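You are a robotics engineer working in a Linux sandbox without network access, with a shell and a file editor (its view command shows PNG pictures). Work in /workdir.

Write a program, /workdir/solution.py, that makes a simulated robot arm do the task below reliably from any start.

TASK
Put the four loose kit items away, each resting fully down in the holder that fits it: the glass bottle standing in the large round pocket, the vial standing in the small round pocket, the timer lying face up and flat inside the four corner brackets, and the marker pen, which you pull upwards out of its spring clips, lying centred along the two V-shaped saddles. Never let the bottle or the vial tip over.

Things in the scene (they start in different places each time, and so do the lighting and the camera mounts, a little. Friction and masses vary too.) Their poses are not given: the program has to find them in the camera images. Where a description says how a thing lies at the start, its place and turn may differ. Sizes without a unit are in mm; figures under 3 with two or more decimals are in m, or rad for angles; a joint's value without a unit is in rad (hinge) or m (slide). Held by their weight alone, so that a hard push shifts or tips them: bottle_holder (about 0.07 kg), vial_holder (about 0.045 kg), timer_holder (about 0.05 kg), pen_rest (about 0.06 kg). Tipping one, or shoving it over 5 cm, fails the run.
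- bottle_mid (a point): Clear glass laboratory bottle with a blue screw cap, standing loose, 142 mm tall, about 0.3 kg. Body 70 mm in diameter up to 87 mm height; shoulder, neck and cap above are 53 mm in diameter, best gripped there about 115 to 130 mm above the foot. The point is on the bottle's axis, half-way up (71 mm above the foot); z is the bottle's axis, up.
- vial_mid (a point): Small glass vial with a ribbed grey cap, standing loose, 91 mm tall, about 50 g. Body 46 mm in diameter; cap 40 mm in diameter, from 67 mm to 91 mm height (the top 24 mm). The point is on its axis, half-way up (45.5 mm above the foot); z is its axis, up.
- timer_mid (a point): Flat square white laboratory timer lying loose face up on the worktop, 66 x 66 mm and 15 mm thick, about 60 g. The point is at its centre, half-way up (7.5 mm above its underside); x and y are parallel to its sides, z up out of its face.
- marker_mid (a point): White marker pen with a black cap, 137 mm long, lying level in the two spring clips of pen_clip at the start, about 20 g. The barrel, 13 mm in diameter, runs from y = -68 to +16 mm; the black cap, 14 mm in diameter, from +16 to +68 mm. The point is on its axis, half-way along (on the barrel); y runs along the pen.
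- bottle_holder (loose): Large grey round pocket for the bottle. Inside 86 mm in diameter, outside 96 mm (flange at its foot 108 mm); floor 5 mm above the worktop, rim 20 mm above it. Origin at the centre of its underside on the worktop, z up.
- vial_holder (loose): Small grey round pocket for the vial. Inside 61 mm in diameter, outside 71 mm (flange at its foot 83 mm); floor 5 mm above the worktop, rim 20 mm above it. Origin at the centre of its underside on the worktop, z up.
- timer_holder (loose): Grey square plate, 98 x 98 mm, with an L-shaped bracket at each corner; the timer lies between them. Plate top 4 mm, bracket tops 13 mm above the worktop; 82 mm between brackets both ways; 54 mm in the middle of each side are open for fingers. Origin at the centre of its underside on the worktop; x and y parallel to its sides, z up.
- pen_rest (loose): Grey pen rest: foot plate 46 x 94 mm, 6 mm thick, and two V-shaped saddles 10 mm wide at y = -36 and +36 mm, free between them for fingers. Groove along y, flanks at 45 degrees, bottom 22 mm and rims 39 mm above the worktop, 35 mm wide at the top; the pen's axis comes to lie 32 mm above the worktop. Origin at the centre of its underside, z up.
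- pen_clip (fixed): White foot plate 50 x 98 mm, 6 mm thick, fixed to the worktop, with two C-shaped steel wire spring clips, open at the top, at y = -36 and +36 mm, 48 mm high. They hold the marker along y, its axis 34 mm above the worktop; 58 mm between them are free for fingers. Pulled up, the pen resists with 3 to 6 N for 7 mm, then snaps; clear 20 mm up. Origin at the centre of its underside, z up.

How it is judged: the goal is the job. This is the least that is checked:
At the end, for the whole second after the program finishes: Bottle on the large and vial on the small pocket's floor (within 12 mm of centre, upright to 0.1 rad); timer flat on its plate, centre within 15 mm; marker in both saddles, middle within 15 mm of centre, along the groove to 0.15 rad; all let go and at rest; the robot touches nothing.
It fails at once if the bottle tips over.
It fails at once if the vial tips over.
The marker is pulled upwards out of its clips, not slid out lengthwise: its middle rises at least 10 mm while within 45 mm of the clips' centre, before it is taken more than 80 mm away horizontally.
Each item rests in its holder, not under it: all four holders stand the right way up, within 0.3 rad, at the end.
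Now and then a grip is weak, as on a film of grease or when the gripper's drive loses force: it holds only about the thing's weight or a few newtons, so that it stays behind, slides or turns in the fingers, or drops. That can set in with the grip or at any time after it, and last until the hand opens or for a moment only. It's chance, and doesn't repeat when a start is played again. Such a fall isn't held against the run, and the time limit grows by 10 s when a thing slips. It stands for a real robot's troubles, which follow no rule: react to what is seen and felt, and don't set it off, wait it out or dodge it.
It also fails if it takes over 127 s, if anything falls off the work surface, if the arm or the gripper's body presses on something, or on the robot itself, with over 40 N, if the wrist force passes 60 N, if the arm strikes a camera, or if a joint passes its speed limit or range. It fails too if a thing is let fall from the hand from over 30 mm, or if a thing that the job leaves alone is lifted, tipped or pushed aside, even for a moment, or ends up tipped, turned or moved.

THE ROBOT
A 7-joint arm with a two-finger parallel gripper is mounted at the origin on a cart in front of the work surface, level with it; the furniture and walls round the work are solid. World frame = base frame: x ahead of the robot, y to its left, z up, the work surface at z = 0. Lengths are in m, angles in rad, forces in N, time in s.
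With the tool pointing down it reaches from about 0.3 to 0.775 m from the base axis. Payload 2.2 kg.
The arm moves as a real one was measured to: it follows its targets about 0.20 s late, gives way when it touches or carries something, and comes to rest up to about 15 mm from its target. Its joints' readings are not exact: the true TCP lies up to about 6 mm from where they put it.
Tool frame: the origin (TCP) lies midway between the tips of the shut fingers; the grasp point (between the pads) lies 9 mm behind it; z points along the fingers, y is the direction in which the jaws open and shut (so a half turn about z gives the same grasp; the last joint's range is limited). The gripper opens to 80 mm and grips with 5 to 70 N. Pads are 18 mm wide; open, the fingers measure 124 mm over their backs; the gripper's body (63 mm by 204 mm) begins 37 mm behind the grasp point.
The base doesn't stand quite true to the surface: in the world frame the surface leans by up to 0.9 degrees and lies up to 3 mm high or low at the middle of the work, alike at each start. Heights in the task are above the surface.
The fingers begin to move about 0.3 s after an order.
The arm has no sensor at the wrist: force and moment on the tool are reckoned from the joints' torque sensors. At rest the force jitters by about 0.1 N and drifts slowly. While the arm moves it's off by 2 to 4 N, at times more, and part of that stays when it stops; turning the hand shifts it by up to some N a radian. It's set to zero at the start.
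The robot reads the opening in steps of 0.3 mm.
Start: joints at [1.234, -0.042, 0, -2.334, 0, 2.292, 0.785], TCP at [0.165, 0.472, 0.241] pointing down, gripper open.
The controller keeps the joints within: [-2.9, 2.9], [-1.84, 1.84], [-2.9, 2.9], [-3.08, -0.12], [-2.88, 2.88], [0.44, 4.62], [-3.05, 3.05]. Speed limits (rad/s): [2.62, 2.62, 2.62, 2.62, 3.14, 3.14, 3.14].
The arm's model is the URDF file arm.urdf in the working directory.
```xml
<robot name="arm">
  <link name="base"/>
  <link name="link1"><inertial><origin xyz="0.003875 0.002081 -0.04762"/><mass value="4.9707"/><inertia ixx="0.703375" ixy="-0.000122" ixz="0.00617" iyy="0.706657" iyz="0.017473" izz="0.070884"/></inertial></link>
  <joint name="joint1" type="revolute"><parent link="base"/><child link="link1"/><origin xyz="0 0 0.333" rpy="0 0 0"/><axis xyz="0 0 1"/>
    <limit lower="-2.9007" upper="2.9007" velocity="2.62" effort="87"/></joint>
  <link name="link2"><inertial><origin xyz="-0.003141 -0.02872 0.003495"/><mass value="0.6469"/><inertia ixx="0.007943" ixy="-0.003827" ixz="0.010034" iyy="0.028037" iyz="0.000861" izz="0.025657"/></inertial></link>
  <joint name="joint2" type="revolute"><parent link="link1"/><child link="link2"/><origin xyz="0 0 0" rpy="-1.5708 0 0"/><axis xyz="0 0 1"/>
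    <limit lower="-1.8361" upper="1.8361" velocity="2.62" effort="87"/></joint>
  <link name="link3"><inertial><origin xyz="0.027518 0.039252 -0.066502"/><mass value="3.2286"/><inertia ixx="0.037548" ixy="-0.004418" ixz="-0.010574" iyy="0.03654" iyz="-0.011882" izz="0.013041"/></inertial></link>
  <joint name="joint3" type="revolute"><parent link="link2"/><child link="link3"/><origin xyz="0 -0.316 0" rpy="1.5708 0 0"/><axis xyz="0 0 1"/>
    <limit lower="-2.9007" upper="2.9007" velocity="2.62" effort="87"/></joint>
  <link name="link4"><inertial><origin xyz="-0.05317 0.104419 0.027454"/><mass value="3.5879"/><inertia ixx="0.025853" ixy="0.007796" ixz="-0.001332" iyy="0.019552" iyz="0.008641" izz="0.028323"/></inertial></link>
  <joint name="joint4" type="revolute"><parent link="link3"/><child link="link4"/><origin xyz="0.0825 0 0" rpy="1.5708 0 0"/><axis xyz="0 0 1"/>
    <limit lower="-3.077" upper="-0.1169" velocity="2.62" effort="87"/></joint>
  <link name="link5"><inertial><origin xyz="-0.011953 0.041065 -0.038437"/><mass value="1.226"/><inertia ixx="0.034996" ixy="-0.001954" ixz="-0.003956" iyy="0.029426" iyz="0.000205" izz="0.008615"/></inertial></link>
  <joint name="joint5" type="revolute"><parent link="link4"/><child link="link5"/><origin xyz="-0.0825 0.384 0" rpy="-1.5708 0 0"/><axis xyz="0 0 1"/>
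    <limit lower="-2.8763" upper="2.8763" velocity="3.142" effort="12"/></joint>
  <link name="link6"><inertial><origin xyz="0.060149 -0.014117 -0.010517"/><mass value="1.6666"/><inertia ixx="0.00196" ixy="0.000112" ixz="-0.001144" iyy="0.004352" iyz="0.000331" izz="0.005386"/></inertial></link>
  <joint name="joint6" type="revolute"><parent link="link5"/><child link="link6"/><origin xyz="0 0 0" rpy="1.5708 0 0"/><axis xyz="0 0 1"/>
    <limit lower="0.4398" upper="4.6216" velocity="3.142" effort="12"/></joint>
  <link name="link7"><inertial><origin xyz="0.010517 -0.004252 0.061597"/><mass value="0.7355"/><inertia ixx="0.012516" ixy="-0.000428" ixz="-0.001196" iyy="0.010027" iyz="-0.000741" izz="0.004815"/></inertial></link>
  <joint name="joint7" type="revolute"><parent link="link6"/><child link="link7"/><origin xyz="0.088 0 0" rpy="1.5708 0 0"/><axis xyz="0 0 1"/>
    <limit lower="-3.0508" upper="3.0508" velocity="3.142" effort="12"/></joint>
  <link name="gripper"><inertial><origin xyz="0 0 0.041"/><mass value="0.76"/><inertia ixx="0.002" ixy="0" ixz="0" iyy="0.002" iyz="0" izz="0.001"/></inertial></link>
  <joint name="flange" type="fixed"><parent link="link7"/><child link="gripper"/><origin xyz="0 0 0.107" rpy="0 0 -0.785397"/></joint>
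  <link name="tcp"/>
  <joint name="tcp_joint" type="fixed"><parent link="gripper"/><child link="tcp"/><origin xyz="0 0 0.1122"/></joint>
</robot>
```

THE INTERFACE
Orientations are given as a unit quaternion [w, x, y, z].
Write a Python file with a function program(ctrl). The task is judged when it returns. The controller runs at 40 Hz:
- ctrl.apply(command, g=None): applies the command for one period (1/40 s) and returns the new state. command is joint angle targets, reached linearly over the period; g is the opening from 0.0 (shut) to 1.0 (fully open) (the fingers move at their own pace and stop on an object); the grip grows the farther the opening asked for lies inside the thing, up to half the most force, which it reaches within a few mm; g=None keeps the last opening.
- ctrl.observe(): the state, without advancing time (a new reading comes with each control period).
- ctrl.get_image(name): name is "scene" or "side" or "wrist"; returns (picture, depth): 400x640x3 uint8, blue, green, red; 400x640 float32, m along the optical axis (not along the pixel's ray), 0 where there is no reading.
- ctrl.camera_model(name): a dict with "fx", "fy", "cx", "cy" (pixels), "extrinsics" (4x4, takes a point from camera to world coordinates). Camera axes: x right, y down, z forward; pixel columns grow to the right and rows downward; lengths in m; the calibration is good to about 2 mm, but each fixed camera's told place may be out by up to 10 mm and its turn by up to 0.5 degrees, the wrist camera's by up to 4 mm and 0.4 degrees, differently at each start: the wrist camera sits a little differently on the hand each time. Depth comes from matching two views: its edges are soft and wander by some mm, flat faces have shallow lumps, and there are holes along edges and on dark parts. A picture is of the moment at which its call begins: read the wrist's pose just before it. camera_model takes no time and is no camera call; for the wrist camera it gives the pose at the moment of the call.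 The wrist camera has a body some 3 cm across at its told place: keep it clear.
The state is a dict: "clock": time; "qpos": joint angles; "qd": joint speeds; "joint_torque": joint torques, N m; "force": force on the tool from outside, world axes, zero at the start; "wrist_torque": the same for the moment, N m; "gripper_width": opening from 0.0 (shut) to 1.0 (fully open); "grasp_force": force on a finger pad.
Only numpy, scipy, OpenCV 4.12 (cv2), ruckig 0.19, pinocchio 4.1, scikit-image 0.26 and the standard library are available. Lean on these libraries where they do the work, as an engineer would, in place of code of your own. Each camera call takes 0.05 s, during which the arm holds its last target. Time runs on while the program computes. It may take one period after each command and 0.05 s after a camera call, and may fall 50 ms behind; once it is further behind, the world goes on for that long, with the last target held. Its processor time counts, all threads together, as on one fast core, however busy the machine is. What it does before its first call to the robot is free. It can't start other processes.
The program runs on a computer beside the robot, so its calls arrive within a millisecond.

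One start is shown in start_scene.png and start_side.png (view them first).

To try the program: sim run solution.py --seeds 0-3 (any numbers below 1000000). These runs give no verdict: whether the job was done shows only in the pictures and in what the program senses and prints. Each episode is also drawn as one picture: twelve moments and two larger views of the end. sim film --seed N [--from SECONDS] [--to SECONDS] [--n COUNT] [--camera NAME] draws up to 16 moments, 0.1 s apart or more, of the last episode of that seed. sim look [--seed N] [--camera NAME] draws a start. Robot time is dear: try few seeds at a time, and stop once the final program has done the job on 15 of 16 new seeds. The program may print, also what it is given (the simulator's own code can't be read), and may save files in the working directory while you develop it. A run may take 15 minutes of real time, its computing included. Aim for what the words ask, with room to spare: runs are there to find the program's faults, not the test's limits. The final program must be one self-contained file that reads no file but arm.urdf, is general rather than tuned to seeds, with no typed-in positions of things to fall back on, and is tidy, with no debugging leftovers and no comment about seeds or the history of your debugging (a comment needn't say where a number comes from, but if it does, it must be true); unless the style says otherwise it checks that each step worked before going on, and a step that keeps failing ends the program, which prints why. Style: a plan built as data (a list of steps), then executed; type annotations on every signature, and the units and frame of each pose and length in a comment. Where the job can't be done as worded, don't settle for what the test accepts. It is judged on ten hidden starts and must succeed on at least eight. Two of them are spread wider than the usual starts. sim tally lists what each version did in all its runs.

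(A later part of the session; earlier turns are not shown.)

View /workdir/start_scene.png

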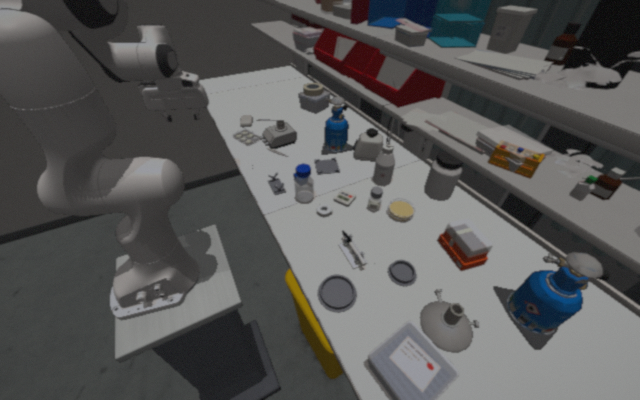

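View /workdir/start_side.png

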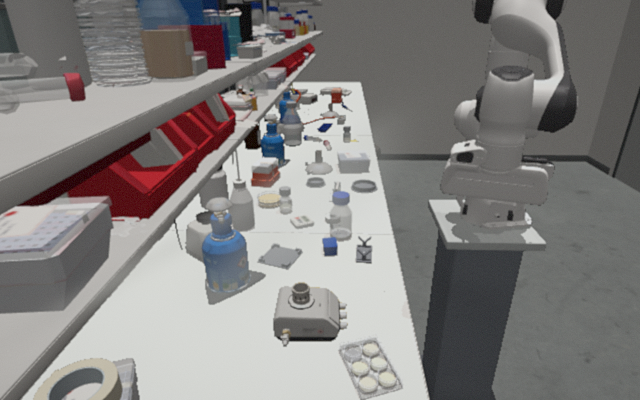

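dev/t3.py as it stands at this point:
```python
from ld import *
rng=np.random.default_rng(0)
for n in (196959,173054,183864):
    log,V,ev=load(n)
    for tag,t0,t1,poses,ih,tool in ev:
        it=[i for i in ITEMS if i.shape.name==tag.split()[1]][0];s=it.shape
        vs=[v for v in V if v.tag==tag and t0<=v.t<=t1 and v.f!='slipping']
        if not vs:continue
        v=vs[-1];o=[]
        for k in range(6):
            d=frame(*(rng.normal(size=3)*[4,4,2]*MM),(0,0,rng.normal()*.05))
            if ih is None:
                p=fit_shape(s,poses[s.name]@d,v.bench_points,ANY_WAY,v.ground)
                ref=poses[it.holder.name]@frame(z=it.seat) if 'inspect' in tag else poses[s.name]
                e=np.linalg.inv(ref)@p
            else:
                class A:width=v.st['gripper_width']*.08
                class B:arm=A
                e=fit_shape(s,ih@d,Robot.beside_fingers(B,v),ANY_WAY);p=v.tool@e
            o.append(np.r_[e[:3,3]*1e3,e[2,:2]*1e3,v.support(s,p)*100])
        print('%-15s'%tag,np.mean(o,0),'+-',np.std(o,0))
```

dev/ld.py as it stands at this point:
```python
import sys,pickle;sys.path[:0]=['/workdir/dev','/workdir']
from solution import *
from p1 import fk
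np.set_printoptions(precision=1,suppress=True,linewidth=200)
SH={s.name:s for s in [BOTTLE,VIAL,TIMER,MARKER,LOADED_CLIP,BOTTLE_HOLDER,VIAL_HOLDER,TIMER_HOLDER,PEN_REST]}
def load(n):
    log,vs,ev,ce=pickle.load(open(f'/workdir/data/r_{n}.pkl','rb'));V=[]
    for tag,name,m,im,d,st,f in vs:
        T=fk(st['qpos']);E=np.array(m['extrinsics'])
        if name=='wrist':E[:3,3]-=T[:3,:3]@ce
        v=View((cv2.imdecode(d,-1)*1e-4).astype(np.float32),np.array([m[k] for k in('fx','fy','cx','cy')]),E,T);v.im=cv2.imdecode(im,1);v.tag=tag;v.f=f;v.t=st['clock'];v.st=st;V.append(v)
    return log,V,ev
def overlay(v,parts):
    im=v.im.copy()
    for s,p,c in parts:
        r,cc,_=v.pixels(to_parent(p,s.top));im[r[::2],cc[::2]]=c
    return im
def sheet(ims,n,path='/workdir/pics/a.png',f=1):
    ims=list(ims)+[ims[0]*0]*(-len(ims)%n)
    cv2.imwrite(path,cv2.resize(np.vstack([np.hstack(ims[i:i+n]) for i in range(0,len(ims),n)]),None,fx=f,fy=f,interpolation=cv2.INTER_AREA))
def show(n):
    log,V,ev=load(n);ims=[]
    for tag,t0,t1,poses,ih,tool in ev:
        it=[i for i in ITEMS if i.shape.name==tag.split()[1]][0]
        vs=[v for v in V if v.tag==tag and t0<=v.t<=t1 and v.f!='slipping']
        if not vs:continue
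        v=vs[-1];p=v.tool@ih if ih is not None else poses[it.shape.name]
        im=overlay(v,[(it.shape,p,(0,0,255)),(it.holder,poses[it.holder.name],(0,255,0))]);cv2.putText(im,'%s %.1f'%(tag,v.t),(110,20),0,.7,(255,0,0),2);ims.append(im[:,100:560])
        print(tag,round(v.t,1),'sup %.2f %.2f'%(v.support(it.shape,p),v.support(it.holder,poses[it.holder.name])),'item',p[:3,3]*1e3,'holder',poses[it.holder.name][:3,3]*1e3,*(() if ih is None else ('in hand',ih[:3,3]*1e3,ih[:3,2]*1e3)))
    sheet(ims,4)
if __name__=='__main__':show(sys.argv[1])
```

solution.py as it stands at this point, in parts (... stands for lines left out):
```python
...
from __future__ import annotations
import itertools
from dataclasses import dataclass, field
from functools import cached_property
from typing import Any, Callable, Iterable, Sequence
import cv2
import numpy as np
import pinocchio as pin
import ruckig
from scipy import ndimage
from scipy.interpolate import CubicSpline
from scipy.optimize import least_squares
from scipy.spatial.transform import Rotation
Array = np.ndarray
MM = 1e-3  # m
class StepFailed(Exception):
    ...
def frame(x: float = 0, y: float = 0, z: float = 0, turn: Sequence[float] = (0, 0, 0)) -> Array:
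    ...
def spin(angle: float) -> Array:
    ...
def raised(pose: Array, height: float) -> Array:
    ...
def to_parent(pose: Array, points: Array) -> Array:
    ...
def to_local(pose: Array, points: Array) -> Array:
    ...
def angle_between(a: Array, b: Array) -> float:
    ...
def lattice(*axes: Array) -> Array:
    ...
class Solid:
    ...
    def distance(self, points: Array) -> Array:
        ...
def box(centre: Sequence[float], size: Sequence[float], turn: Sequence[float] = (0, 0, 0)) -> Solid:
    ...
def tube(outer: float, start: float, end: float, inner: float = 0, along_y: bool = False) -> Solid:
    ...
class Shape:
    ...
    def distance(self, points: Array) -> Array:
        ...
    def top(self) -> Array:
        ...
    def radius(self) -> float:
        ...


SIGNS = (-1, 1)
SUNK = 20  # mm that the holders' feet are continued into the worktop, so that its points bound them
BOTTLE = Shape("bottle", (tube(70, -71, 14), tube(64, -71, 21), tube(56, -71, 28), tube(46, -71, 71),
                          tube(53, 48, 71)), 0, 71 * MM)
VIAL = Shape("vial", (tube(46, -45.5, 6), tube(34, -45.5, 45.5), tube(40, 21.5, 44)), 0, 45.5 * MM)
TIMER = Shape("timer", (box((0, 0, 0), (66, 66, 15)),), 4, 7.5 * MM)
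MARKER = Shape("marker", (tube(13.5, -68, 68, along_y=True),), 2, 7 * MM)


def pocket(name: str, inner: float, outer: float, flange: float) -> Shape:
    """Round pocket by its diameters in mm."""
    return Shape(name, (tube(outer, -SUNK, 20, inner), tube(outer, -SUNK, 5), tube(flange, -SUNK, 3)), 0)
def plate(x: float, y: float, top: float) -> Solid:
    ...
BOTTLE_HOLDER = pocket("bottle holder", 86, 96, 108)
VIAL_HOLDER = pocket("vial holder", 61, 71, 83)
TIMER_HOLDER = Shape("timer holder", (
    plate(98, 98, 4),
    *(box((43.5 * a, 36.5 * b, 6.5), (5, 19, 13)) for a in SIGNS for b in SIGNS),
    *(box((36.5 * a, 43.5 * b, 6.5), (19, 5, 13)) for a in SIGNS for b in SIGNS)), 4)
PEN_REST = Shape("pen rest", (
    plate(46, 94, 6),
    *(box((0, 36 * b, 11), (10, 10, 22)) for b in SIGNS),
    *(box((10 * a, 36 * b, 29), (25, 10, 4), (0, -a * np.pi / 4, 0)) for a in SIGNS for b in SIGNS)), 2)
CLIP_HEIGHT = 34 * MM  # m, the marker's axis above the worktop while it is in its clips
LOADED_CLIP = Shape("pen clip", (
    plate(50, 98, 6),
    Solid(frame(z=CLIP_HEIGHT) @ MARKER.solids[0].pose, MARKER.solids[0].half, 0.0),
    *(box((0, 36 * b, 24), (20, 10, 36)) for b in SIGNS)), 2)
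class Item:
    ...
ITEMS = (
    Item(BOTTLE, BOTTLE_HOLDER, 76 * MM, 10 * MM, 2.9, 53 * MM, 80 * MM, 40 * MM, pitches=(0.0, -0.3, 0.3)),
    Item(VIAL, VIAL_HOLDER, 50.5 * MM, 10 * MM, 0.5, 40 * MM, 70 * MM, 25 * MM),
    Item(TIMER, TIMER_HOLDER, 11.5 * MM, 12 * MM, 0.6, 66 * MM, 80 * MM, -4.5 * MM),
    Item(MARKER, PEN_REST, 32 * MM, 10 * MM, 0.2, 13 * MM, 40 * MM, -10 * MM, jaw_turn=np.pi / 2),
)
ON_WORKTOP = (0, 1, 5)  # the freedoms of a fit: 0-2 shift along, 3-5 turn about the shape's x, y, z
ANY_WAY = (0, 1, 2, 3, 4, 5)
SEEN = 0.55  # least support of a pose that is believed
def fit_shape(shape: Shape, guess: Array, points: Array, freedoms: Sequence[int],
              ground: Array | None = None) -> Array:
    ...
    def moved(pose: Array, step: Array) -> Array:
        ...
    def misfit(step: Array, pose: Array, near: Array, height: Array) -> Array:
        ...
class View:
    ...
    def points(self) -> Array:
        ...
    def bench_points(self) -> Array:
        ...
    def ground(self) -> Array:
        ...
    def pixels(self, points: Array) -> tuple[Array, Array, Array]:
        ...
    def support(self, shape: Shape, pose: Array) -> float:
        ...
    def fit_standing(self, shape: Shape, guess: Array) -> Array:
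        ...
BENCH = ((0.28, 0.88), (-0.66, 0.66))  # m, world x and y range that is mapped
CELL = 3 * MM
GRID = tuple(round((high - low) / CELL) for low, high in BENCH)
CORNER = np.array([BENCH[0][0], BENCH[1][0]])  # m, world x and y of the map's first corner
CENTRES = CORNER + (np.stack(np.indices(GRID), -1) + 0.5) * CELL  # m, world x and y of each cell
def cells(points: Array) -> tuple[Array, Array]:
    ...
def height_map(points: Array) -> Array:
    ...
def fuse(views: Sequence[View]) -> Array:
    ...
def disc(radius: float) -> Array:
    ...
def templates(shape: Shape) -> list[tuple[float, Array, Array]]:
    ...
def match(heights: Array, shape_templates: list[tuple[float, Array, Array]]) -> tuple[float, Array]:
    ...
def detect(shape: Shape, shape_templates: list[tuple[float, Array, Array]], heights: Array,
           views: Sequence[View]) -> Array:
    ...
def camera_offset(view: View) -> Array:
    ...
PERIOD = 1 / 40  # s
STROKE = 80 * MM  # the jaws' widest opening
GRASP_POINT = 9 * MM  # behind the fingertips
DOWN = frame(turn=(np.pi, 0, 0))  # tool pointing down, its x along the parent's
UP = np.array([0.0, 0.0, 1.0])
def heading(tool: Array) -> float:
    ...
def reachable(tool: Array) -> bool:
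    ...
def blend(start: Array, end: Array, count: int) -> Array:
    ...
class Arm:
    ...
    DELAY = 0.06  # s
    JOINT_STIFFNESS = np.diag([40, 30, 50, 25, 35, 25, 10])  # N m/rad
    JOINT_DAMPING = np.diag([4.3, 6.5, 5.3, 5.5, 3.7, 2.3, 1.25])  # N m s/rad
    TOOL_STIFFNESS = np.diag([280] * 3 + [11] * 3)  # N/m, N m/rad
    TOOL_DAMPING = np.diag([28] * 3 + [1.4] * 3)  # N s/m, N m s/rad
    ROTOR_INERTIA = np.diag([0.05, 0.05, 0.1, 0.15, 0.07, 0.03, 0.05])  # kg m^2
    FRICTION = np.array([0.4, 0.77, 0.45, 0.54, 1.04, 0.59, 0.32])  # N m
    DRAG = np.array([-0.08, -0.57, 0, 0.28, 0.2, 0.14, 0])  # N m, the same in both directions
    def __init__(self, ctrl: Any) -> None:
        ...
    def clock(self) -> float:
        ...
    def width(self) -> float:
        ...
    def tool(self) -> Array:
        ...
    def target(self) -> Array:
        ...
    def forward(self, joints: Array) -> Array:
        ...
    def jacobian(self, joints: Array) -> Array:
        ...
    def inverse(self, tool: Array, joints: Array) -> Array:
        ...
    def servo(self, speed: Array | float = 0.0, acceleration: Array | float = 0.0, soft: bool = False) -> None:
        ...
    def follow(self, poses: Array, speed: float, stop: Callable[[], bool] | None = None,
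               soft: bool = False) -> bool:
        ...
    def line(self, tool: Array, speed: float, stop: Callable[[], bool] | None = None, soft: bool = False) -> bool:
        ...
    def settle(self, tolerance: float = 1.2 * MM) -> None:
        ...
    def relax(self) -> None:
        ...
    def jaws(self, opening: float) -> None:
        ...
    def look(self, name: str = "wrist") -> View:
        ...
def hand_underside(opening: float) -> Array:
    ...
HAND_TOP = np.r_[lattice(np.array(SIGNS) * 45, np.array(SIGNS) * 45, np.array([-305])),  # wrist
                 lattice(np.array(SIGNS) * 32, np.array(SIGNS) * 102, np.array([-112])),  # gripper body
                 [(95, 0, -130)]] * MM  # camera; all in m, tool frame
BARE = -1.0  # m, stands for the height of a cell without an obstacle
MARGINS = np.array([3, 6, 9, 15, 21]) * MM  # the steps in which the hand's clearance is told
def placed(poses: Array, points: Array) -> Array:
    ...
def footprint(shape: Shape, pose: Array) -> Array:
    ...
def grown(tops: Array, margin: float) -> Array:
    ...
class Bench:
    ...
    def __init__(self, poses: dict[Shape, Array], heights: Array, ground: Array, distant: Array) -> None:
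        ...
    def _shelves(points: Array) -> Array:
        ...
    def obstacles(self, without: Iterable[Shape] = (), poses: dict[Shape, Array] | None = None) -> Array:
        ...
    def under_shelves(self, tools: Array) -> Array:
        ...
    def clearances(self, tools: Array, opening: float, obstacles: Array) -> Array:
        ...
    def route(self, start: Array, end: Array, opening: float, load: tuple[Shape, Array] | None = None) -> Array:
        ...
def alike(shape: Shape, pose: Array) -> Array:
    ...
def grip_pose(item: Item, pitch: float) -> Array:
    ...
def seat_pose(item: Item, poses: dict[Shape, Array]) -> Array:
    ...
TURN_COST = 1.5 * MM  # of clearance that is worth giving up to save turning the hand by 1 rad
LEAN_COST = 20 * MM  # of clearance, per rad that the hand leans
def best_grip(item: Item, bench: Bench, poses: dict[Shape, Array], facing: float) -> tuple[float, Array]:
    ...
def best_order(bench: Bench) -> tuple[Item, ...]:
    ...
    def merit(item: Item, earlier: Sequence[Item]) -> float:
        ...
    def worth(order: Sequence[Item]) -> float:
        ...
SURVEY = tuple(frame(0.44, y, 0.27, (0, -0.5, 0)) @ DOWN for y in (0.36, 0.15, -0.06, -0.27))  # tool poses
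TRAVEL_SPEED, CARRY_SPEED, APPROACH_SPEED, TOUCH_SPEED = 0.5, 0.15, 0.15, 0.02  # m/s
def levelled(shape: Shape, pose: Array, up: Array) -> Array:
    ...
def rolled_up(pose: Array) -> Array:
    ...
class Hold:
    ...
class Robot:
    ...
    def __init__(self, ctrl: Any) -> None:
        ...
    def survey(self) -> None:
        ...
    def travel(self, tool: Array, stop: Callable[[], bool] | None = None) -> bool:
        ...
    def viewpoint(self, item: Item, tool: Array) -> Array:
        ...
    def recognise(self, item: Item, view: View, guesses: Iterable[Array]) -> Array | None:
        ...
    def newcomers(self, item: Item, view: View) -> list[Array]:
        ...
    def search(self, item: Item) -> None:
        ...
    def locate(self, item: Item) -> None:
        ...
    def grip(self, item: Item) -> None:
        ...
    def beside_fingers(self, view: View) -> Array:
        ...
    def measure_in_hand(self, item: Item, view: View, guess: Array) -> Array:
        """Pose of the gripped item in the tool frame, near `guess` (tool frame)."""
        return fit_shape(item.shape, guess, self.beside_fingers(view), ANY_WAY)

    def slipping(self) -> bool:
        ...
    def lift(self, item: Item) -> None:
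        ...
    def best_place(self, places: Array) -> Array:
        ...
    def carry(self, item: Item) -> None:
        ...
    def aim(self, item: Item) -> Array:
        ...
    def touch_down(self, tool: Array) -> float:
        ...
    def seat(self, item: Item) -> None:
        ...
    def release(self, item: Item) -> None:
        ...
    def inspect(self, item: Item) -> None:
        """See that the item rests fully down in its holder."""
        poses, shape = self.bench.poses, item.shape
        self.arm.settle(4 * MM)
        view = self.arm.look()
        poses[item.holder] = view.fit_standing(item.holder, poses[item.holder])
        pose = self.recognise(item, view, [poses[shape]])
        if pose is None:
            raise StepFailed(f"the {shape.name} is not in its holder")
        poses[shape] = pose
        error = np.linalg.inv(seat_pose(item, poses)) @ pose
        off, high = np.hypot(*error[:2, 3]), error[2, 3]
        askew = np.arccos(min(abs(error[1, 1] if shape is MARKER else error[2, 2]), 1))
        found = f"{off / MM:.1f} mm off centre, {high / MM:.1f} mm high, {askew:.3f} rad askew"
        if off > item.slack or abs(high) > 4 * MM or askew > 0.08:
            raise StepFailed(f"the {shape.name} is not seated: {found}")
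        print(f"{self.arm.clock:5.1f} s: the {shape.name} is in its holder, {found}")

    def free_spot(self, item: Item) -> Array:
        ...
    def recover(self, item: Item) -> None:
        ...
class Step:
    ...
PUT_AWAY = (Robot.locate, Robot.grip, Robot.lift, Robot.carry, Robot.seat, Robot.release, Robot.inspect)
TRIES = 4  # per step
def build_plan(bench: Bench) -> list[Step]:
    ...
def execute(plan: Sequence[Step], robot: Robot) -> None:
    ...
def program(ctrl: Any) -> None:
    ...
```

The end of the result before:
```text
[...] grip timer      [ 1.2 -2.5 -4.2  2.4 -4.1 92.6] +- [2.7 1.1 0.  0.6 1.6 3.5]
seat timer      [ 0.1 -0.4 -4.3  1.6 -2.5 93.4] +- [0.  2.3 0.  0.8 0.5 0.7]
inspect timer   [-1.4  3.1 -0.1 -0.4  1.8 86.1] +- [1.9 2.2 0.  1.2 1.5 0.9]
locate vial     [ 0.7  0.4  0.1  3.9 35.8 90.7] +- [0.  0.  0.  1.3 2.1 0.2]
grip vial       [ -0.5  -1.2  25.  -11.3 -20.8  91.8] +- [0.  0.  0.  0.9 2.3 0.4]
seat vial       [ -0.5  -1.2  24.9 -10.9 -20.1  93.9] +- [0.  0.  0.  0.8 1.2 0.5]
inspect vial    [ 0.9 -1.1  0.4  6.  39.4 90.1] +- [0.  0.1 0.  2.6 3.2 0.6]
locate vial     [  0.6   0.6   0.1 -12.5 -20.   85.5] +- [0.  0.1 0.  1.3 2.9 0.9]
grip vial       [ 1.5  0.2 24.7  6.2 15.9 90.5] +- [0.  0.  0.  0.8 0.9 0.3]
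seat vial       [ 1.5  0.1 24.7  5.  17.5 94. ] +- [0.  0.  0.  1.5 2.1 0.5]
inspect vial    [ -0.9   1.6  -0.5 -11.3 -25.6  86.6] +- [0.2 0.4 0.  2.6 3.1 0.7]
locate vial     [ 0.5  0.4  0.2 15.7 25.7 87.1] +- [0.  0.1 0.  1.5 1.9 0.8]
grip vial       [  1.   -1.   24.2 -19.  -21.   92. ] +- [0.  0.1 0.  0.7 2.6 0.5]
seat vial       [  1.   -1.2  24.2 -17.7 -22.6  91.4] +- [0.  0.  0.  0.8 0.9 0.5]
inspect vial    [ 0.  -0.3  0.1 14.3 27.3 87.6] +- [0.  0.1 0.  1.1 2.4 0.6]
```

```bash
cd /workdir; python3 - <<'E'
s=open('solution.py').read()
def R(a,b):
    global s
    assert s.count(a)==1,(a,s.count(a));s=s.replace(a,b)
R('''(box((0, 0, 0), (66, 66, 15)),), 4, 7.5 * MM)''','''(box((0, 0, 0), (63.5, 63.5, 15)),), 4, 7.5 * MM)  # as seen: its edges are rounded''')
R('''        return fit_shape(item.shape, guess, self.beside_fingers(view), ANY_WAY)
''','''        in_hand = fit_shape(item.shape, guess, self.beside_fingers(view), ANY_WAY)
        in_hand[1, 3] = 0  # the jaws centre it
        return in_hand
''')
R('askew > 0.08','askew > 0.09')
open('solution.py','w').write(s)
E
cd dev; OMP_NUM_THREADS=1 python3 t3.py | grep timer; cd ..; sim run dev/rec.py --seeds 4-9
```

```text
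locate timer    [-2.2 -1.2  0.1 -0.6  2.4 94.5] +- [0.3 0.  0.  0.9 0.6 0.3]
grip timer      [ 0.7 -0.3 -4.   1.3 -4.1 96.5] +- [0.2 0.3 0.  0.4 0.3 0.2]
seat timer      [ 0.8 -1.  -4.   0.7 -3.2 96.7] +- [0.  0.6 0.  0.3 0.2 0.4]
inspect timer   [ 1.8  2.  -0.1  0.6  2.3 95. ] +- [0.  0.4 0.  0.8 0.5 0.3]
locate timer    [ 1.1 -2.1  0.  -1.9 -1.  93. ] +- [0.  0.7 0.  0.5 1.1 0.2]
grip timer      [ 0.8 -0.2 -3.5  3.7 -0.1 95.6] +- [0.  0.9 0.  0.4 0.6 0.5]
seat timer      [ 0.7 -1.3 -3.4  3.9  0.3 95.9] +- [0.  0.6 0.  0.3 0.4 0.2]
inspect timer   [ 1.6 -1.  -0.2 -2.  -2.1 93.1] +- [0.  1.5 0.  0.8 0.9 0.9]
locate timer    [ 1.4 -1.2  0.  -1.7  1.1 94.4] +- [0.3 0.  0.  1.  0.7 0.3]
grip timer      [ 1.2 -1.6 -4.2  2.1 -3.6 96.8] +- [0.  0.4 0.  0.5 0.7 0.4]
seat timer      [ 1.3 -0.3 -4.3  1.5 -2.5 96.4] +- [0.  0.8 0.  0.7 0.5 0.5]
inspect timer   [-1.8  2.4 -0.1 -0.4  1.5 94.6] +- [0.  0.4 0.  0.7 0.4 0.3]
seed 4: ran (61.77 s, 2.39 s of it while the program computed)
  peaks (forces smoothed over 0.04 s; joint_speed as a share of its limit): {'wrist_N': 9.81, 'joint_speed': 0.47}
  printed:
     18.0 s: the timer is in its holder, 1.6 mm off centre, -0.2 mm high, 0.002 rad askew
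     29.1 s: the vial is in its holder, 0.7 mm off centre, -0.2 mm high, 0.027 rad askew
     32.8 s: lift failed: the marker slips as it is lifted
     50.8 s: the marker is in its holder, 0.6 mm off centre, -1.0 mm high, 0.010 rad askew
     59.9 s: the bottle is in its holder, 0.3 mm off centre, 0.3 mm high, 0.007 rad askew
    All four items are put away.
    rec 189778 [ 2.7 -0.1  3.4] locate 6.0 grip 10.2 lift 12.2 carry 13.0 seat 15.0 release 16.7 inspect 17.9 locate 18.0 grip 19.9 lift 22.1 carry 22.8 seat 25.8 release 27.6 inspect 28.9 locate 29.1 grip 30.4 lift 32.7 recover 32.8 locate 37.9 grip 38.9 lift 41.7 carry 42.7 seat 47.3 release 49.3 inspect 50.6 locate 50.8 grip 52.6 lift 54.6 carry 55.3 seat 56.6 release 58.5 inspect 59.7
seed 5: ran (59.62 s, 2.29 s of it while the program computed)
  peaks (forces smoothed over 0.04 s; joint_speed as a share of its limit): {'wrist_N': 10.13, 'joint_speed': 0.47}
  printed:
     19.5 s: the marker is in its holder, 1.1 mm off centre, -1.0 mm high, 0.009 rad askew
     28.8 s: the timer is in its holder, 1.2 mm off centre, -0.2 mm high, 0.003 rad askew
     39.2 s: the bottle is in its holder, 0.7 mm off centre, 0.3 mm high, 0.001 rad askew
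     43.7 s: lift failed: the vial slips as it is lifted
     57.8 s: the vial is in its holder, 1.3 mm off centre, -0.1 mm high, 0.042 rad askew
    All four items are put away.
    rec 187862 [4.3 0.9 1.9] locate 6.0 grip 9.3 lift 11.3 carry 12.3 seat 15.6 release 18.0 inspect 19.4 locate 19.5 grip 20.9 lift 23.4 carry 24.1 seat 25.8 release 27.5 inspect 28.7 locate 28.8 grip 31.6 lift 33.6 carry 34.3 seat 36.0 release 37.8 inspect 39.1 locate 39.2 grip 40.8 lift 43.2 recover 43.7 locate 45.4 grip 47.1 lift 49.7 carry 50.4 seat 54.2 release 56.3 inspect 57.6
seed 6: ran (56.08 s, 2.02 s of it while the program computed)
  peaks (forces smoothed over 0.04 s; joint_speed as a share of its limit): {'wrist_N': 10.3, 'joint_speed': 0.47}
  printed:
     20.7 s: the timer is in its holder, 0.5 mm off centre, -0.1 mm high, 0.003 rad askew
     31.6 s: the marker is in its holder, 1.9 mm off centre, -0.8 mm high, 0.009 rad askew
     43.2 s: the vial is in its holder, 0.8 mm off centre, 0.4 mm high, 0.039 rad askew
     54.2 s: the bottle is in its holder, 1.5 mm off centre, 1.1 mm high, 0.001 rad askew
    All four items are put away.
    rec 197470 [ 1.7  1.6 -2.3] locate 6.0 grip 11.2 lift 13.6 carry 14.6 seat 17.4 release 19.4 inspect 20.5 locate 20.7 grip 22.7 lift 24.8 carry 25.8 seat 27.7 release 30.1 inspect 31.4 locate 31.6 grip 33.3 lift 35.6 carry 36.3 seat 39.8 release 41.7 inspect 43.1 locate 43.2 grip 44.8 lift 47.2 carry 47.8 seat 51.1 release 52.8 inspect 54.1
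seed 7: ran (53.24 s, 2.49 s of it while the program computed)
  peaks (forces smoothed over 0.04 s; joint_speed as a share of its limit): {'wrist_N': 12.63, 'joint_speed': 0.49}
  printed:
     19.7 s: the bottle is in its holder, 0.6 mm off centre, -0.3 mm high, 0.004 rad askew
     31.5 s: the timer is in its holder, 1.1 mm off centre, -0.3 mm high, 0.002 rad askew
     40.9 s: the vial is in its holder, 2.1 mm off centre, -0.5 mm high, 0.028 rad askew
     51.4 s: the marker is in its holder, 4.2 mm off centre, -1.1 mm high, 0.009 rad askew
    All four items are put away.
    rec 164101 [ 2.5 -1.4 -1.3] locate 6.0 grip 10.2 lift 12.2 carry 12.8 seat 16.2 release 18.3 inspect 19.6 locate 19.7 grip 21.5 lift 23.6 carry 24.6 seat 28.3 release 30.2 inspect 31.3 locate 31.5 grip 33.3 lift 35.6 carry 36.2 seat 37.5 release 39.4 inspect 40.7 locate 40.9 grip 42.7 lift 45.2 carry 46.2 seat 48.0 release 50.0 inspect 51.3
seed 8: ran (56.43 s, 2.43 s of it while the program computed)
  peaks (forces smoothed over 0.04 s; joint_speed as a share of its limit): {'wrist_N': 8.71, 'joint_speed': 0.47}
  printed:
     21.4 s: the marker is in its holder, 1.6 mm off centre, -1.2 mm high, 0.004 rad askew
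     30.6 s: the bottle is in its holder, 0.7 mm off centre, 0.1 mm high, 0.002 rad askew
     44.8 s: the vial is in its holder, 1.2 mm off centre, -0.3 mm high, 0.029 rad askew
     54.5 s: the timer is in its holder, 2.3 mm off centre, -0.3 mm high, 0.004 rad askew
    All four items are put away.
    rec 166305 [ 0.9 -1.6 -1.2] locate 6.0 grip 9.3 lift 12.0 carry 13.1 seat 17.8 release 19.9 inspect 21.2 locate 21.4 grip 23.1 lift 25.1 carry 25.8 seat 27.3 release 29.1 inspect 30.4 locate 30.6 grip 32.1 lift 34.4 carry 35.0 seat 41.3 release 43.4 inspect 44.7 locate 44.8 grip 46.4 lift 48.5 carry 49.3 seat 51.3 release 53.2 inspect 54.4
seed 9: ran (53.0 s, 2.08 s of it while the program computed)
  peaks (forces smoothed over 0.04 s; joint_speed as a share of its limit): {'wrist_N': 7.33, 'joint_speed': 0.54}
  printed:
     20.6 s: the marker is in its holder, 0.9 mm off centre, -0.9 mm high, 0.008 rad askew
     30.5 s: the bottle is in its holder, 0.7 mm off centre, 0.6 mm high, 0.005 rad askew
     42.0 s: the vial is in its holder, 1.6 mm off centre, 0.0 mm high, 0.035 rad askew
     51.2 s: the timer is in its holder, 0.2 mm off centre, -0.2 mm high, 0.001 rad askew
    All four items are put away.
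    rec 173151 [ 1.7  1.7 -1. ] locate 6.0 grip 9.4 lift 11.9 carry 13.0 seat 16.7 release 19.2 inspect 20.5 locate 20.6 grip 22.6 lift 25.0 carry 25.7 seat 27.2 release 29.1 inspect 30.3 locate 30.5 grip 32.0 lift 34.3 carry 35.0 seat 38.6 release 40.5 inspect 41.8 locate 42.0 grip 43.7 lift 45.6 carry 46.4 seat 48.2 release 49.9 inspect 51.1
seed 4 drawn, picture: /workdir/pics/film_14_4.png
seed 5 drawn, picture: /workdir/pics/film_14_5.png
seed 6 drawn, picture: /workdir/pics/film_14_6.png
seed 7 drawn, picture: /workdir/pics/film_14_7.png
seed 8 drawn, picture: /workdir/pics/film_14_8.png
seed 9 drawn, picture: /workdir/pics/film_14_9.png
6 run
```

```bash
cd /workdir; cat > dev/tr.py <<'E'
from ld import *
n,a,b=sys.argv[1],float(sys.argv[2]),float(sys.argv[3]);st=int(sys.argv[4]) if len(sys.argv)>4 else 2
log,V,ev=load(n)
for tag,q,g,s,goal in [l for l in log if a<=l[3]['clock']<=b][::st]:
    T=fk(s['qpos']);print('%.2f %-15s'%(s['clock'],tag),T[:3,3]*1e3,(T-fk(goal))[:3,3]*1e3,'F',s['force'],'w %.1f g %.1f'%(s['gripper_width']*80,s['grasp_force']))
ims=[]
vs=[v for v in V if a<=v.t<=b];vs=vs[::len(vs)//16+1]
for v in vs:
    im=v.im.copy();cv2.putText(im,'%s %.2f'%(v.f,v.t),(110,25),0,.9,(255,0,0),2);ims.append(im[:,100:560])
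sheet(ims,4,sys.argv[5] if len(sys.argv)>5 else '/workdir/pics/a.png',.6)
E
python3 dev/tr.py 189778 31.6 39 4 /workdir/pics/a.png; echo; python3 dev/tr.py 187862 42.4 47.2 3 /workdir/pics/b.png
```

View /workdir/pics/a.png

View /workdir/pics/b.png

```text
31.61 grip marker     [656.8 277.8  27.5] [ 0.7 -0.   1.2] F [ 1.  -0.5  0.4] w 40.1 g 0.0
31.71 grip marker     [657.7 278.2  28.4] [1.6 0.4 2.1] F [ 0.9 -0.7  0.2] w 40.1 g 0.0
31.81 grip marker     [657.4 278.   27.6] [1.3 0.2 1.2] F [ 0.8 -0.4 -0.1] w 40.1 g 0.0
31.91 grip marker     [657.  277.9  26.6] [0.9 0.1 0.3] F [ 1.1 -1.2 -0.1] w 40.1 g 0.0
32.01 grip marker     [657.  277.9  26.5] [0.9 0.  0.2] F [ 0.9 -1.1  0.2] w 40.1 g 0.0
32.11 grip marker     [657.  277.9  26.5] [0.9 0.  0.2] F [ 0.4 -1.3  0.1] w 40.1 g 0.0
32.21 grip marker     [657.  277.9  26.5] [0.9 0.1 0.2] F [ 0.6 -1.1  0.3] w 39.3 g 0.0
32.31 grip marker     [657.  277.9  26.5] [0.9 0.  0.2] F [ 0.6 -1.  -0.1] w 31.5 g 0.0
32.41 grip marker     [657.  277.9  26.5] [0.9 0.  0.2] F [ 0.7 -0.7 -0.1] w 21.8 g 0.0
32.51 grip marker     [657.  277.9  26.5] [0.9 0.1 0.2] F [ 0.5 -0.8 -0.3] w 12.1 g 33.3
32.61 grip marker     [657.  277.9  26.5] [0.9 0.  0.2] F [ 0.5 -0.9 -0.4] w 12.1 g 35.0
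32.95 recover marker  [657.  277.9  26.5] [ 0.   0.  -0.1] F [ 0.6 -0.9 -0.1] w 12.9 g 1.6
33.05 recover marker  [657.1 277.9  26.7] [ 0.1  0.  -2.5] F [ 0.2 -1.  -0.9] w 12.9 g 1.5
33.15 recover marker  [657.7 278.2  31.2] [ 0.8  0.3 -7.9] F [-2.1  0.2 -5. ] w 12.1 g 35.0
33.25 recover marker  [657.1 278.   39. ] [  0.1   0.2 -12.4] F [-0.9 -1.   0.4] w 12.1 g 35.0
33.35 recover marker  [658.9 278.7  50.4] [ 2.   0.8 -8.3] F [2.1 0.3 0.6] w 12.1 g 35.0
33.45 recover marker  [660.2 279.2  56.8] [ 3.2  1.4 -2.7] F [ 2.5  0.6 -0.3] w 12.1 g 35.0
33.55 recover marker  [660.2 279.2  58.9] [ 4.4  1.3 -0.6] F [ 2.5  0.4 -0.7] w 12.1 g 35.0
33.65 recover marker  [656.9 278.6  60.2] [8.9 0.4 0.7] F [ 3.3 -0.3 -1.2] w 12.1 g 35.0
33.75 recover marker  [646.3 279.   60.5] [11.2 -0.5  1. ] F [ 2.2 -0.3 -0.2] w 12.1 g 35.0
33.85 recover marker  [632.  281.6  60. ] [10.4 -1.   0.5] F [ 2.2 -0.7 -0. ] w 12.1 g 35.0
33.95 recover marker  [617.9 286.1  59.2] [ 9.2 -2.5 -0.2] F [ 2.7 -0.3 -0.5] w 12.1 g 35.0
34.05 recover marker  [604.9 293.4  58.8] [ 7.1 -4.9 -0.6] F [ 1.6 -0.7 -0.4] w 12.1 g 35.0
34.15 recover marker  [595.2 303.6  58.9] [ 4.1 -7.9 -0.6] F [ 0.8 -1.   0.1] w 12.1 g 35.0
34.25 recover marker  [589.3 315.7  59.3] [  0.8 -10.3  -0.2] F [ 0.8 -0.5 -0.2] w 12.1 g 35.0
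34.35 recover marker  [586.8 328.8  60.8] [ -2.1 -11.3  -1.5] F [ 1.1 -0.6 -1.5] w 12.1 g 35.0
34.45 recover marker  [588.  342.3  68.1] [-2.2 -8.2 -4.4] F [ 0.  -0.1 -1.6] w 12.1 g 35.0
34.55 recover marker  [590.9 352.9  79.1] [-1.2 -6.6 -4.9] F [ 1.6 -0.2 -0.6] w 12.1 g 35.0
34.65 recover marker  [592.  362.2  87.8] [-2.8 -8.1 -3.3] F [ 0.9 -0.8  0.8] w 12.1 g 35.0
34.75 recover marker  [593.5 372.1  90.9] [-3.2 -4.9 -1.3] F [ 1.9  0.5 -0.5] w 12.1 g 35.0
34.85 recover marker  [595.3 375.8  91.5] [-1.6 -2.  -0.7] F [ 1.8 -0.2 -1.8] w 12.1 g 35.0
34.95 recover marker  [596.3 376.4  92.8] [-0.6 -1.5  1.8] F [ 1.4 -0.3 -0.6] w 12.1 g 35.0
35.05 recover marker  [595.9 376.3  90.3] [-1.  -1.5  7.8] F [1.9 0.1 1.2] w 12.1 g 35.0
35.15 recover marker  [594.9 376.   78.1] [-2.1 -1.9  9.9] F [ 0.6 -0.3  1.1] w 12.1 g 35.0
35.25 recover marker  [594.7 376.1  62.6] [-2.2 -1.7  9.1] F [ 1.7 -0.2  0. ] w 12.1 g 35.0
35.35 recover marker  [595.1 376.5  48.2] [-1.8 -1.4  9.4] F [ 1.7 -0.5 -0.5] w 12.1 g 35.0
35.45 recover marker  [595.5 376.6  34.3] [-1.5 -1.2 10.2] F [ 1.1  0.6 -0.2] w 12.1 g 35.0
35.55 recover marker  [595.7 376.8  20.6] [-1.3 -1.   8.7] F [ 0.2 -0.1 -0.5] w 12.1 g 35.0
35.65 recover marker  [596.2 377.2  11.2] [-0.8 -0.6  3.7] F [ 0.9 -0.6 -1.2] w 12.1 g 35.0
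35.75 recover marker  [596.7 377.6   9.7] [-0.2 -0.2  2.4] F [1.4 0.5 0.3] w 12.1 g 35.0
35.85 recover marker  [596.5 377.5   8.7] [-0.4 -0.3  2.9] F [1.1 0.3 1.6] w 12.1 g 35.0
35.95 recover marker  [596.  377.2   5.1] [-1.  -0.6  1.3] F [1.1 0.3 0.5] w 12.1 g 35.0
36.05 recover marker  [595.8 377.1   2. ] [-1.1 -0.7  0.1] F [ 1.7  0.6 -0.2] w 12.1 g 35.0
36.15 recover marker  [596.3 377.4   0.9] [-0.7 -0.4  1.1] F [ 2.1  0.3 -0.1] w 12.1 g 35.0
36.25 recover marker  [596.8 377.7   0.7] [-0.2 -0.2  2.8] F [-1.9 -2.3  7. ] w 12.1 g 41.1
36.35 recover marker  [596.8 377.7   0.6] [-0.1 -0.1  4.8] F [-0.1 -1.1  4.7] w 12.1 g 38.4
36.45 recover marker  [596.8 377.7   0.6] [-0.2 -0.1  6.8] F [-0.6 -1.1  5.6] w 12.1 g 39.2
36.55 recover marker  [596.8 377.7   0.5] [-0.2 -0.2  8.4] F [-1.1 -1.2  7.4] w 12.1 g 40.3
36.65 recover marker  [596.9 377.7   0.6] [0.1 0.1 0.1] F [-2.4 -2.2  7.5] w 12.1 g 40.8
36.75 recover marker  [596.9 377.8   0.6] [0.1 0.1 0.1] F [-2.9 -2.4  6.9] w 12.1 g 40.9
36.85 recover marker  [596.9 377.8   0.7] [0.1 0.1 0.2] F [ 0.8 -0.1  1.6] w 12.1 g 36.6
36.95 recover marker  [596.8 377.9   0.7] [0.  0.3 0.2] F [-0.3  0.2  2.4] w 16.2 g 1.3
37.05 recover marker  [596.6 378.3   0.7] [-0.2  0.6  0.2] F [-0.1  0.3  2.3] w 25.0 g 1.3
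37.15 recover marker  [596.4 378.5   0.7] [-0.3  0.9  0.2] F [-0.3  0.2  2.3] w 35.0 g 1.5
37.25 recover marker  [596.4 378.6   0.7] [-0.4  0.9  0.2] F [-0.6  0.2  2.2] w 39.3 g 1.6
37.35 recover marker  [596.5 378.7   1.1] [-0.2  1.  -1.8] F [ 2.   0.  -1.8] w 39.9 g 0.0
37.45 recover marker  [598.2 379.4   6. ] [ 1.4  1.7 -7.7] F [ 1.4  0.2 -3.2] w 39.9 g 0.0
37.55 recover marker  [600.6 380.8  20.9] [  3.8   3.1 -10.5] F [ 1.6  1.1 -1. ] w 40.1 g 0.0
37.65 recover marker  [601.4 381.1  39.5] [ 4.6  3.4 -9.3] F [1.8 0.1 0.5] w 40.1 g 0.0
37.75 recover marker  [600.4 380.2  53.4] [ 3.6  2.5 -5.2] F [ 1.6 -0.7  0.9] w 40.1 g 0.0
37.85 recover marker  [598.9 378.9  57.5] [ 2.1  1.2 -3. ] F [ 2.1 -0.8 -1. ] w 40.1 g 0.0
37.95 locate marker   [597.9 378.   56.7] [ 1.1  0.4 -4.3] F [ 1.7 -1.  -1.7] w 40.1 g 0.0
38.05 locate marker   [598.5 378.4  59.8] [ 1.7  0.8 -6.7] F [ 1.7 -0.2 -2.2] w 40.1 g 0.0
38.15 locate marker   [599.8 379.2  71.7] [ 3.   1.5 -7. ] F [ 1.4 -0.7 -0.4] w 40.1 g 0.0
38.25 locate marker   [599.9 379.1  87.6] [ 3.1  1.4 -4.1] F [ 1.8 -0.5  0.6] w 40.1 g 0.0
38.35 locate marker   [598.6 378.2  98.7] [ 1.8  0.5 -0.2] F [ 2.  -0.1  1.3] w 40.1 g 0.0
38.45 locate marker   [597.1 377.2 100. ] [ 0.3 -0.5  0.1] F [ 2.9 -0.2  0.5] w 40.1 g 0.0
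38.55 locate marker   [595.5 376.2  97.7] [-1.3 -1.4 -2.1] F [ 2.  -0.2 -0.3] w 40.1 g 0.0
38.65 locate marker   [596.2 376.6  98. ] [-0.6 -0.8 -1.7] F [ 1.9 -0.4  0. ] w 40.1 g 0.0
38.75 locate marker   [597.2 377.   99.3] [ 0.4 -0.4 -0.4] F [ 1.1  0.4 -1. ] w 40.1 g 0.0
38.90 grip marker     [597.5 377.3 100.7] [ 0.8 -0.1  1.2] F [ 0.8  0.9 -1.3] w 40.1 g 0.0
39.00 grip marker     [596.9 376.9  99.7] [ 0.2 -0.5  4.3] F [0.8 0.1 0.2] w 40.1 g 0.0

42.42 grip vial       [603.6  29.3  74.1] [-0.1  0.2  0.3] F [-1.6 -3.6 -0. ] w 70.0 g 0.0
42.49 grip vial       [603.3  29.3  73.4] [-0.5  0.2 -0.4] F [-2.  -3.5 -0.2] w 70.0 g 0.0
42.57 grip vial       [603.3  29.3  73.2] [-0.5  0.2 -0.6] F [-2.  -3.7 -0.1] w 70.0 g 0.0
42.64 grip vial       [603.2  29.3  73.2] [-0.5  0.2 -0.6] F [-2.1 -3.7  0.1] w 70.0 g 0.0
42.72 grip vial       [603.2  29.3  73.2] [-0.6  0.2 -0.6] F [-2.1 -3.6  0. ] w 66.0 g 0.0
42.79 grip vial       [603.3  29.3  73.2] [-0.5  0.2 -0.6] F [-2.3 -3.6  0.1] w 59.2 g 0.0
42.87 grip vial       [603.3  29.3  73.2] [-0.5  0.2 -0.6] F [-2.2 -3.5 -0.1] w 52.0 g 0.0
42.94 grip vial       [603.3  29.3  73.2] [-0.5  0.2 -0.6] F [-2.1 -3.5 -0.1] w 44.4 g 0.0
43.02 grip vial       [603.3  29.3  73.2] [-0.5  0.2 -0.6] F [-2.2 -3.6  0.2] w 38.2 g 35.0
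43.09 grip vial       [603.3  29.3  73.2] [-0.5  0.2 -0.6] F [-2.3 -3.5 -0.5] w 38.2 g 34.9
43.27 lift vial       [603.5  29.3  73.3] [ 0.2  0.  -0. ] F [-2.  -3.4  0.2] w 38.8 g 9.6
43.35 lift vial       [603.6  29.3  73.6] [ 0.3 -0.  -2.1] F [-2.1 -3.1 -1.3] w 38.8 g 9.5
43.48 lift vial       [605.1  29.4  80.3] [ 1.8  0.1 -4.8] F [-1.2 -3.3 -0.6] w 38.0 g 9.5
43.55 lift vial       [605.7  29.4  86.6] [ 2.5  0.1 -3.9] F [-1.5 -2.3 -0.3] w 37.4 g 9.5
43.62 lift vial       [605.5  29.3  91.7] [ 2.2 -0.  -1.3] F [-2.1 -3.5  5.3] w 33.1 g 3.9
43.70 recover vial    [605.2  29.2  93.8] [-0.1  0.   0.2] F [-2.  -3.1  3.6] w 18.3 g 2.2
43.77 recover vial    [605.7  29.2  95.2] [0.4 0.  1.6] F [-1.7 -3.6  0.3] w 5.1 g 0.2
43.85 recover vial    [605.8  29.1  95.4] [ 0.4 -0.1  1.8] F [-1.7 -3.8  0.1] w 1.1 g 0.2
43.92 recover vial    [605.7  29.1  95.2] [ 0.3 -0.1  1.6] F [-1.5 -3.7  2.3] w 0.5 g 1.2
44.00 recover vial    [605.7  29.1  95.2] [ 0.3 -0.1  1.6] F [-1.6 -3.9  1.6] w 1.1 g 0.9
44.08 recover vial    [605.6  29.1  95.1] [ 0.3 -0.1  1.5] F [-1.3 -3.8  0.9] w 6.7 g 0.5
44.15 recover vial    [605.5  29.1  94.7] [ 0.1 -0.1  1.1] F [-1.  -4.   0.8] w 13.7 g 0.5
44.23 recover vial    [605.3  29.1  94.2] [-0.  -0.1  0.6] F [-0.8 -4.2  0.4] w 21.0 g 0.3
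44.30 recover vial    [605.1  29.1  93.6] [-0.3 -0.1  0.1] F [-0.7 -4.4  0.4] w 28.5 g 0.0
44.38 recover vial    [604.8  29.1  93.1] [-0.5 -0.1 -0.5] F [-1.1 -4.1  0.3] w 35.8 g 0.0
44.45 recover vial    [604.8  29.1  93. ] [-0.5 -0.1 -0.6] F [-1.  -4.1  0.6] w 43.4 g 0.0
44.52 recover vial    [604.8  29.   93. ] [-0.5 -0.2 -0.5] F [-1.  -4.3  0.6] w 50.9 g 0.0
44.60 recover vial    [604.8  29.   93. ] [-0.5 -0.2 -0.5] F [-1.1 -4.1  0.9] w 58.2 g 0.0
44.67 recover vial    [604.8  29.1  93. ] [-0.5 -0.2 -0.5] F [-1.1 -4.1  0.6] w 65.7 g 0.0
44.75 recover vial    [604.8  29.1  93. ] [-0.5 -0.1 -0.6] F [-0.9 -4.3  0.4] w 69.2 g 0.0
44.83 recover vial    [604.8  29.   93. ] [-0.5 -0.2 -1.1] F [-1.  -4.2  0.5] w 69.8 g 0.0
44.90 recover vial    [605.1  29.1  93.6] [-0.3 -0.1 -4.1] F [-1.4 -4.2 -1.2] w 70.0 g 0.0
44.98 recover vial    [606.   29.1  98. ] [ 0.7 -0.1 -8.8] F [-2.1 -3.4 -2.4] w 70.0 g 0.0
45.05 recover vial    [607.   29.1 108.3] [  1.6  -0.1 -11.6] F [-0.7 -3.  -1.1] w 70.0 g 0.0
45.12 recover vial    [607.   29.  122.1] [  1.7  -0.2 -11.7] F [-0.3 -3.1  0.6] w 70.0 g 0.0
45.20 recover vial    [606.2  28.9 135.8] [ 0.9 -0.3 -9.6] F [-1.  -3.4  1. ] w 70.0 g 0.0
45.27 recover vial    [605.1  28.8 146. ] [-0.2 -0.4 -5.8] F [-1.3 -2.6  0.4] w 70.0 g 0.0
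45.35 recover vial    [604.5  28.8 150.6] [-0.9 -0.4 -2.9] F [-1.8 -3.1 -0. ] w 70.0 g 0.0
45.42 locate vial     [604.5  28.7 151.1] [-0.9 -0.5 -2.4] F [-1.8 -3.3 -1.1] w 70.0 g 0.0
45.50 locate vial     [604.7  28.7 151.5] [-0.6 -0.3 -2.1] F [-1.4 -3.  -1. ] w 70.0 g 0.0
45.58 locate vial     [605.5  28.3 152.5] [ 0.1 -0.5 -1.1] F [-1.1 -2.8 -0.9] w 70.0 g 0.0
45.65 locate vial     [606.6  27.4 153.7] [ 1.3 -1.2 -0.1] F [-1.8 -3.2 -0.9] w 70.0 g 0.0
45.73 locate vial     [607.4  27.  154.8] [ 2.  -1.6  1. ] F [-0.9 -4.  -0.5] w 70.0 g 0.0
45.80 locate vial     [607.3  27.1 154.8] [ 2.  -1.6  0.9] F [-0.8 -3.7 -0.6] w 70.0 g 0.0
45.98 locate vial     [606.1  27.1 153.4] [ 0.7 -1.5 -0.5] F [-1.6 -3.3  0. ] w 70.0 g 0.0
46.21 locate vial     [605.9  27.1 153.4] [ 0.6 -1.5 -0.3] F [-1.4 -3.6  0.1] w 70.0 g 0.0
46.28 locate vial     [605.9  27.2 153.5] [ 0.6 -1.5  1.7] F [-1.2 -3.3  0.6] w 70.0 g 0.0
46.36 locate vial     [605.   27.3 151.6] [-0.4 -1.5  4.5] F [-1.1 -4.   1. ] w 70.0 g 0.0
46.43 locate vial     [604.2  27.4 146.7] [-1.2 -1.5  5. ] F [-0.9 -4.   0.1] w 70.0 g 0.0
46.51 locate vial     [604.2  27.5 141.5] [-1.2 -1.5  5.1] F [-1.3 -4.  -0.3] w 70.0 g 0.0
46.58 locate vial     [604.4  27.7 136.3] [-0.9 -1.6  2.3] F [-0.9 -3.4  0.4] w 70.0 g 0.0
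46.66 locate vial     [604.7  28.1 134.8] [-0.6 -1.5  0.9] F [-1.9 -3.8  0.6] w 70.0 g 0.0
46.73 locate vial     [604.6  28.5 134.7] [-0.6 -1.4  0.8] F [-1.6 -3.6 -0.7] w 70.0 g 0.0
46.81 locate vial     [604.3  29.1 134.4] [-1.  -1.2  0.5] F [-1.4 -3.3  0.3] w 70.0 g 0.0
46.88 locate vial     [603.9  29.4 134.1] [-1.3 -0.9  0.3] F [-0.8 -3.2  0.5] w 70.0 g 0.0
46.96 locate vial     [603.9  29.4 134.1] [-1.4 -0.8  0.3] F [-0.3 -2.8  0.5] w 70.0 g 0.0
47.08 grip vial       [604.2  29.6 134.3] [-1.  -0.7  0.5] F [-0.8 -3.4  0.6] w 70.0 g 0.0
47.16 grip vial       [604.5  29.8 134.3] [-0.7 -0.5  1.7] F [-0.6 -3.2  0.9] w 70.0 g 0.0
```

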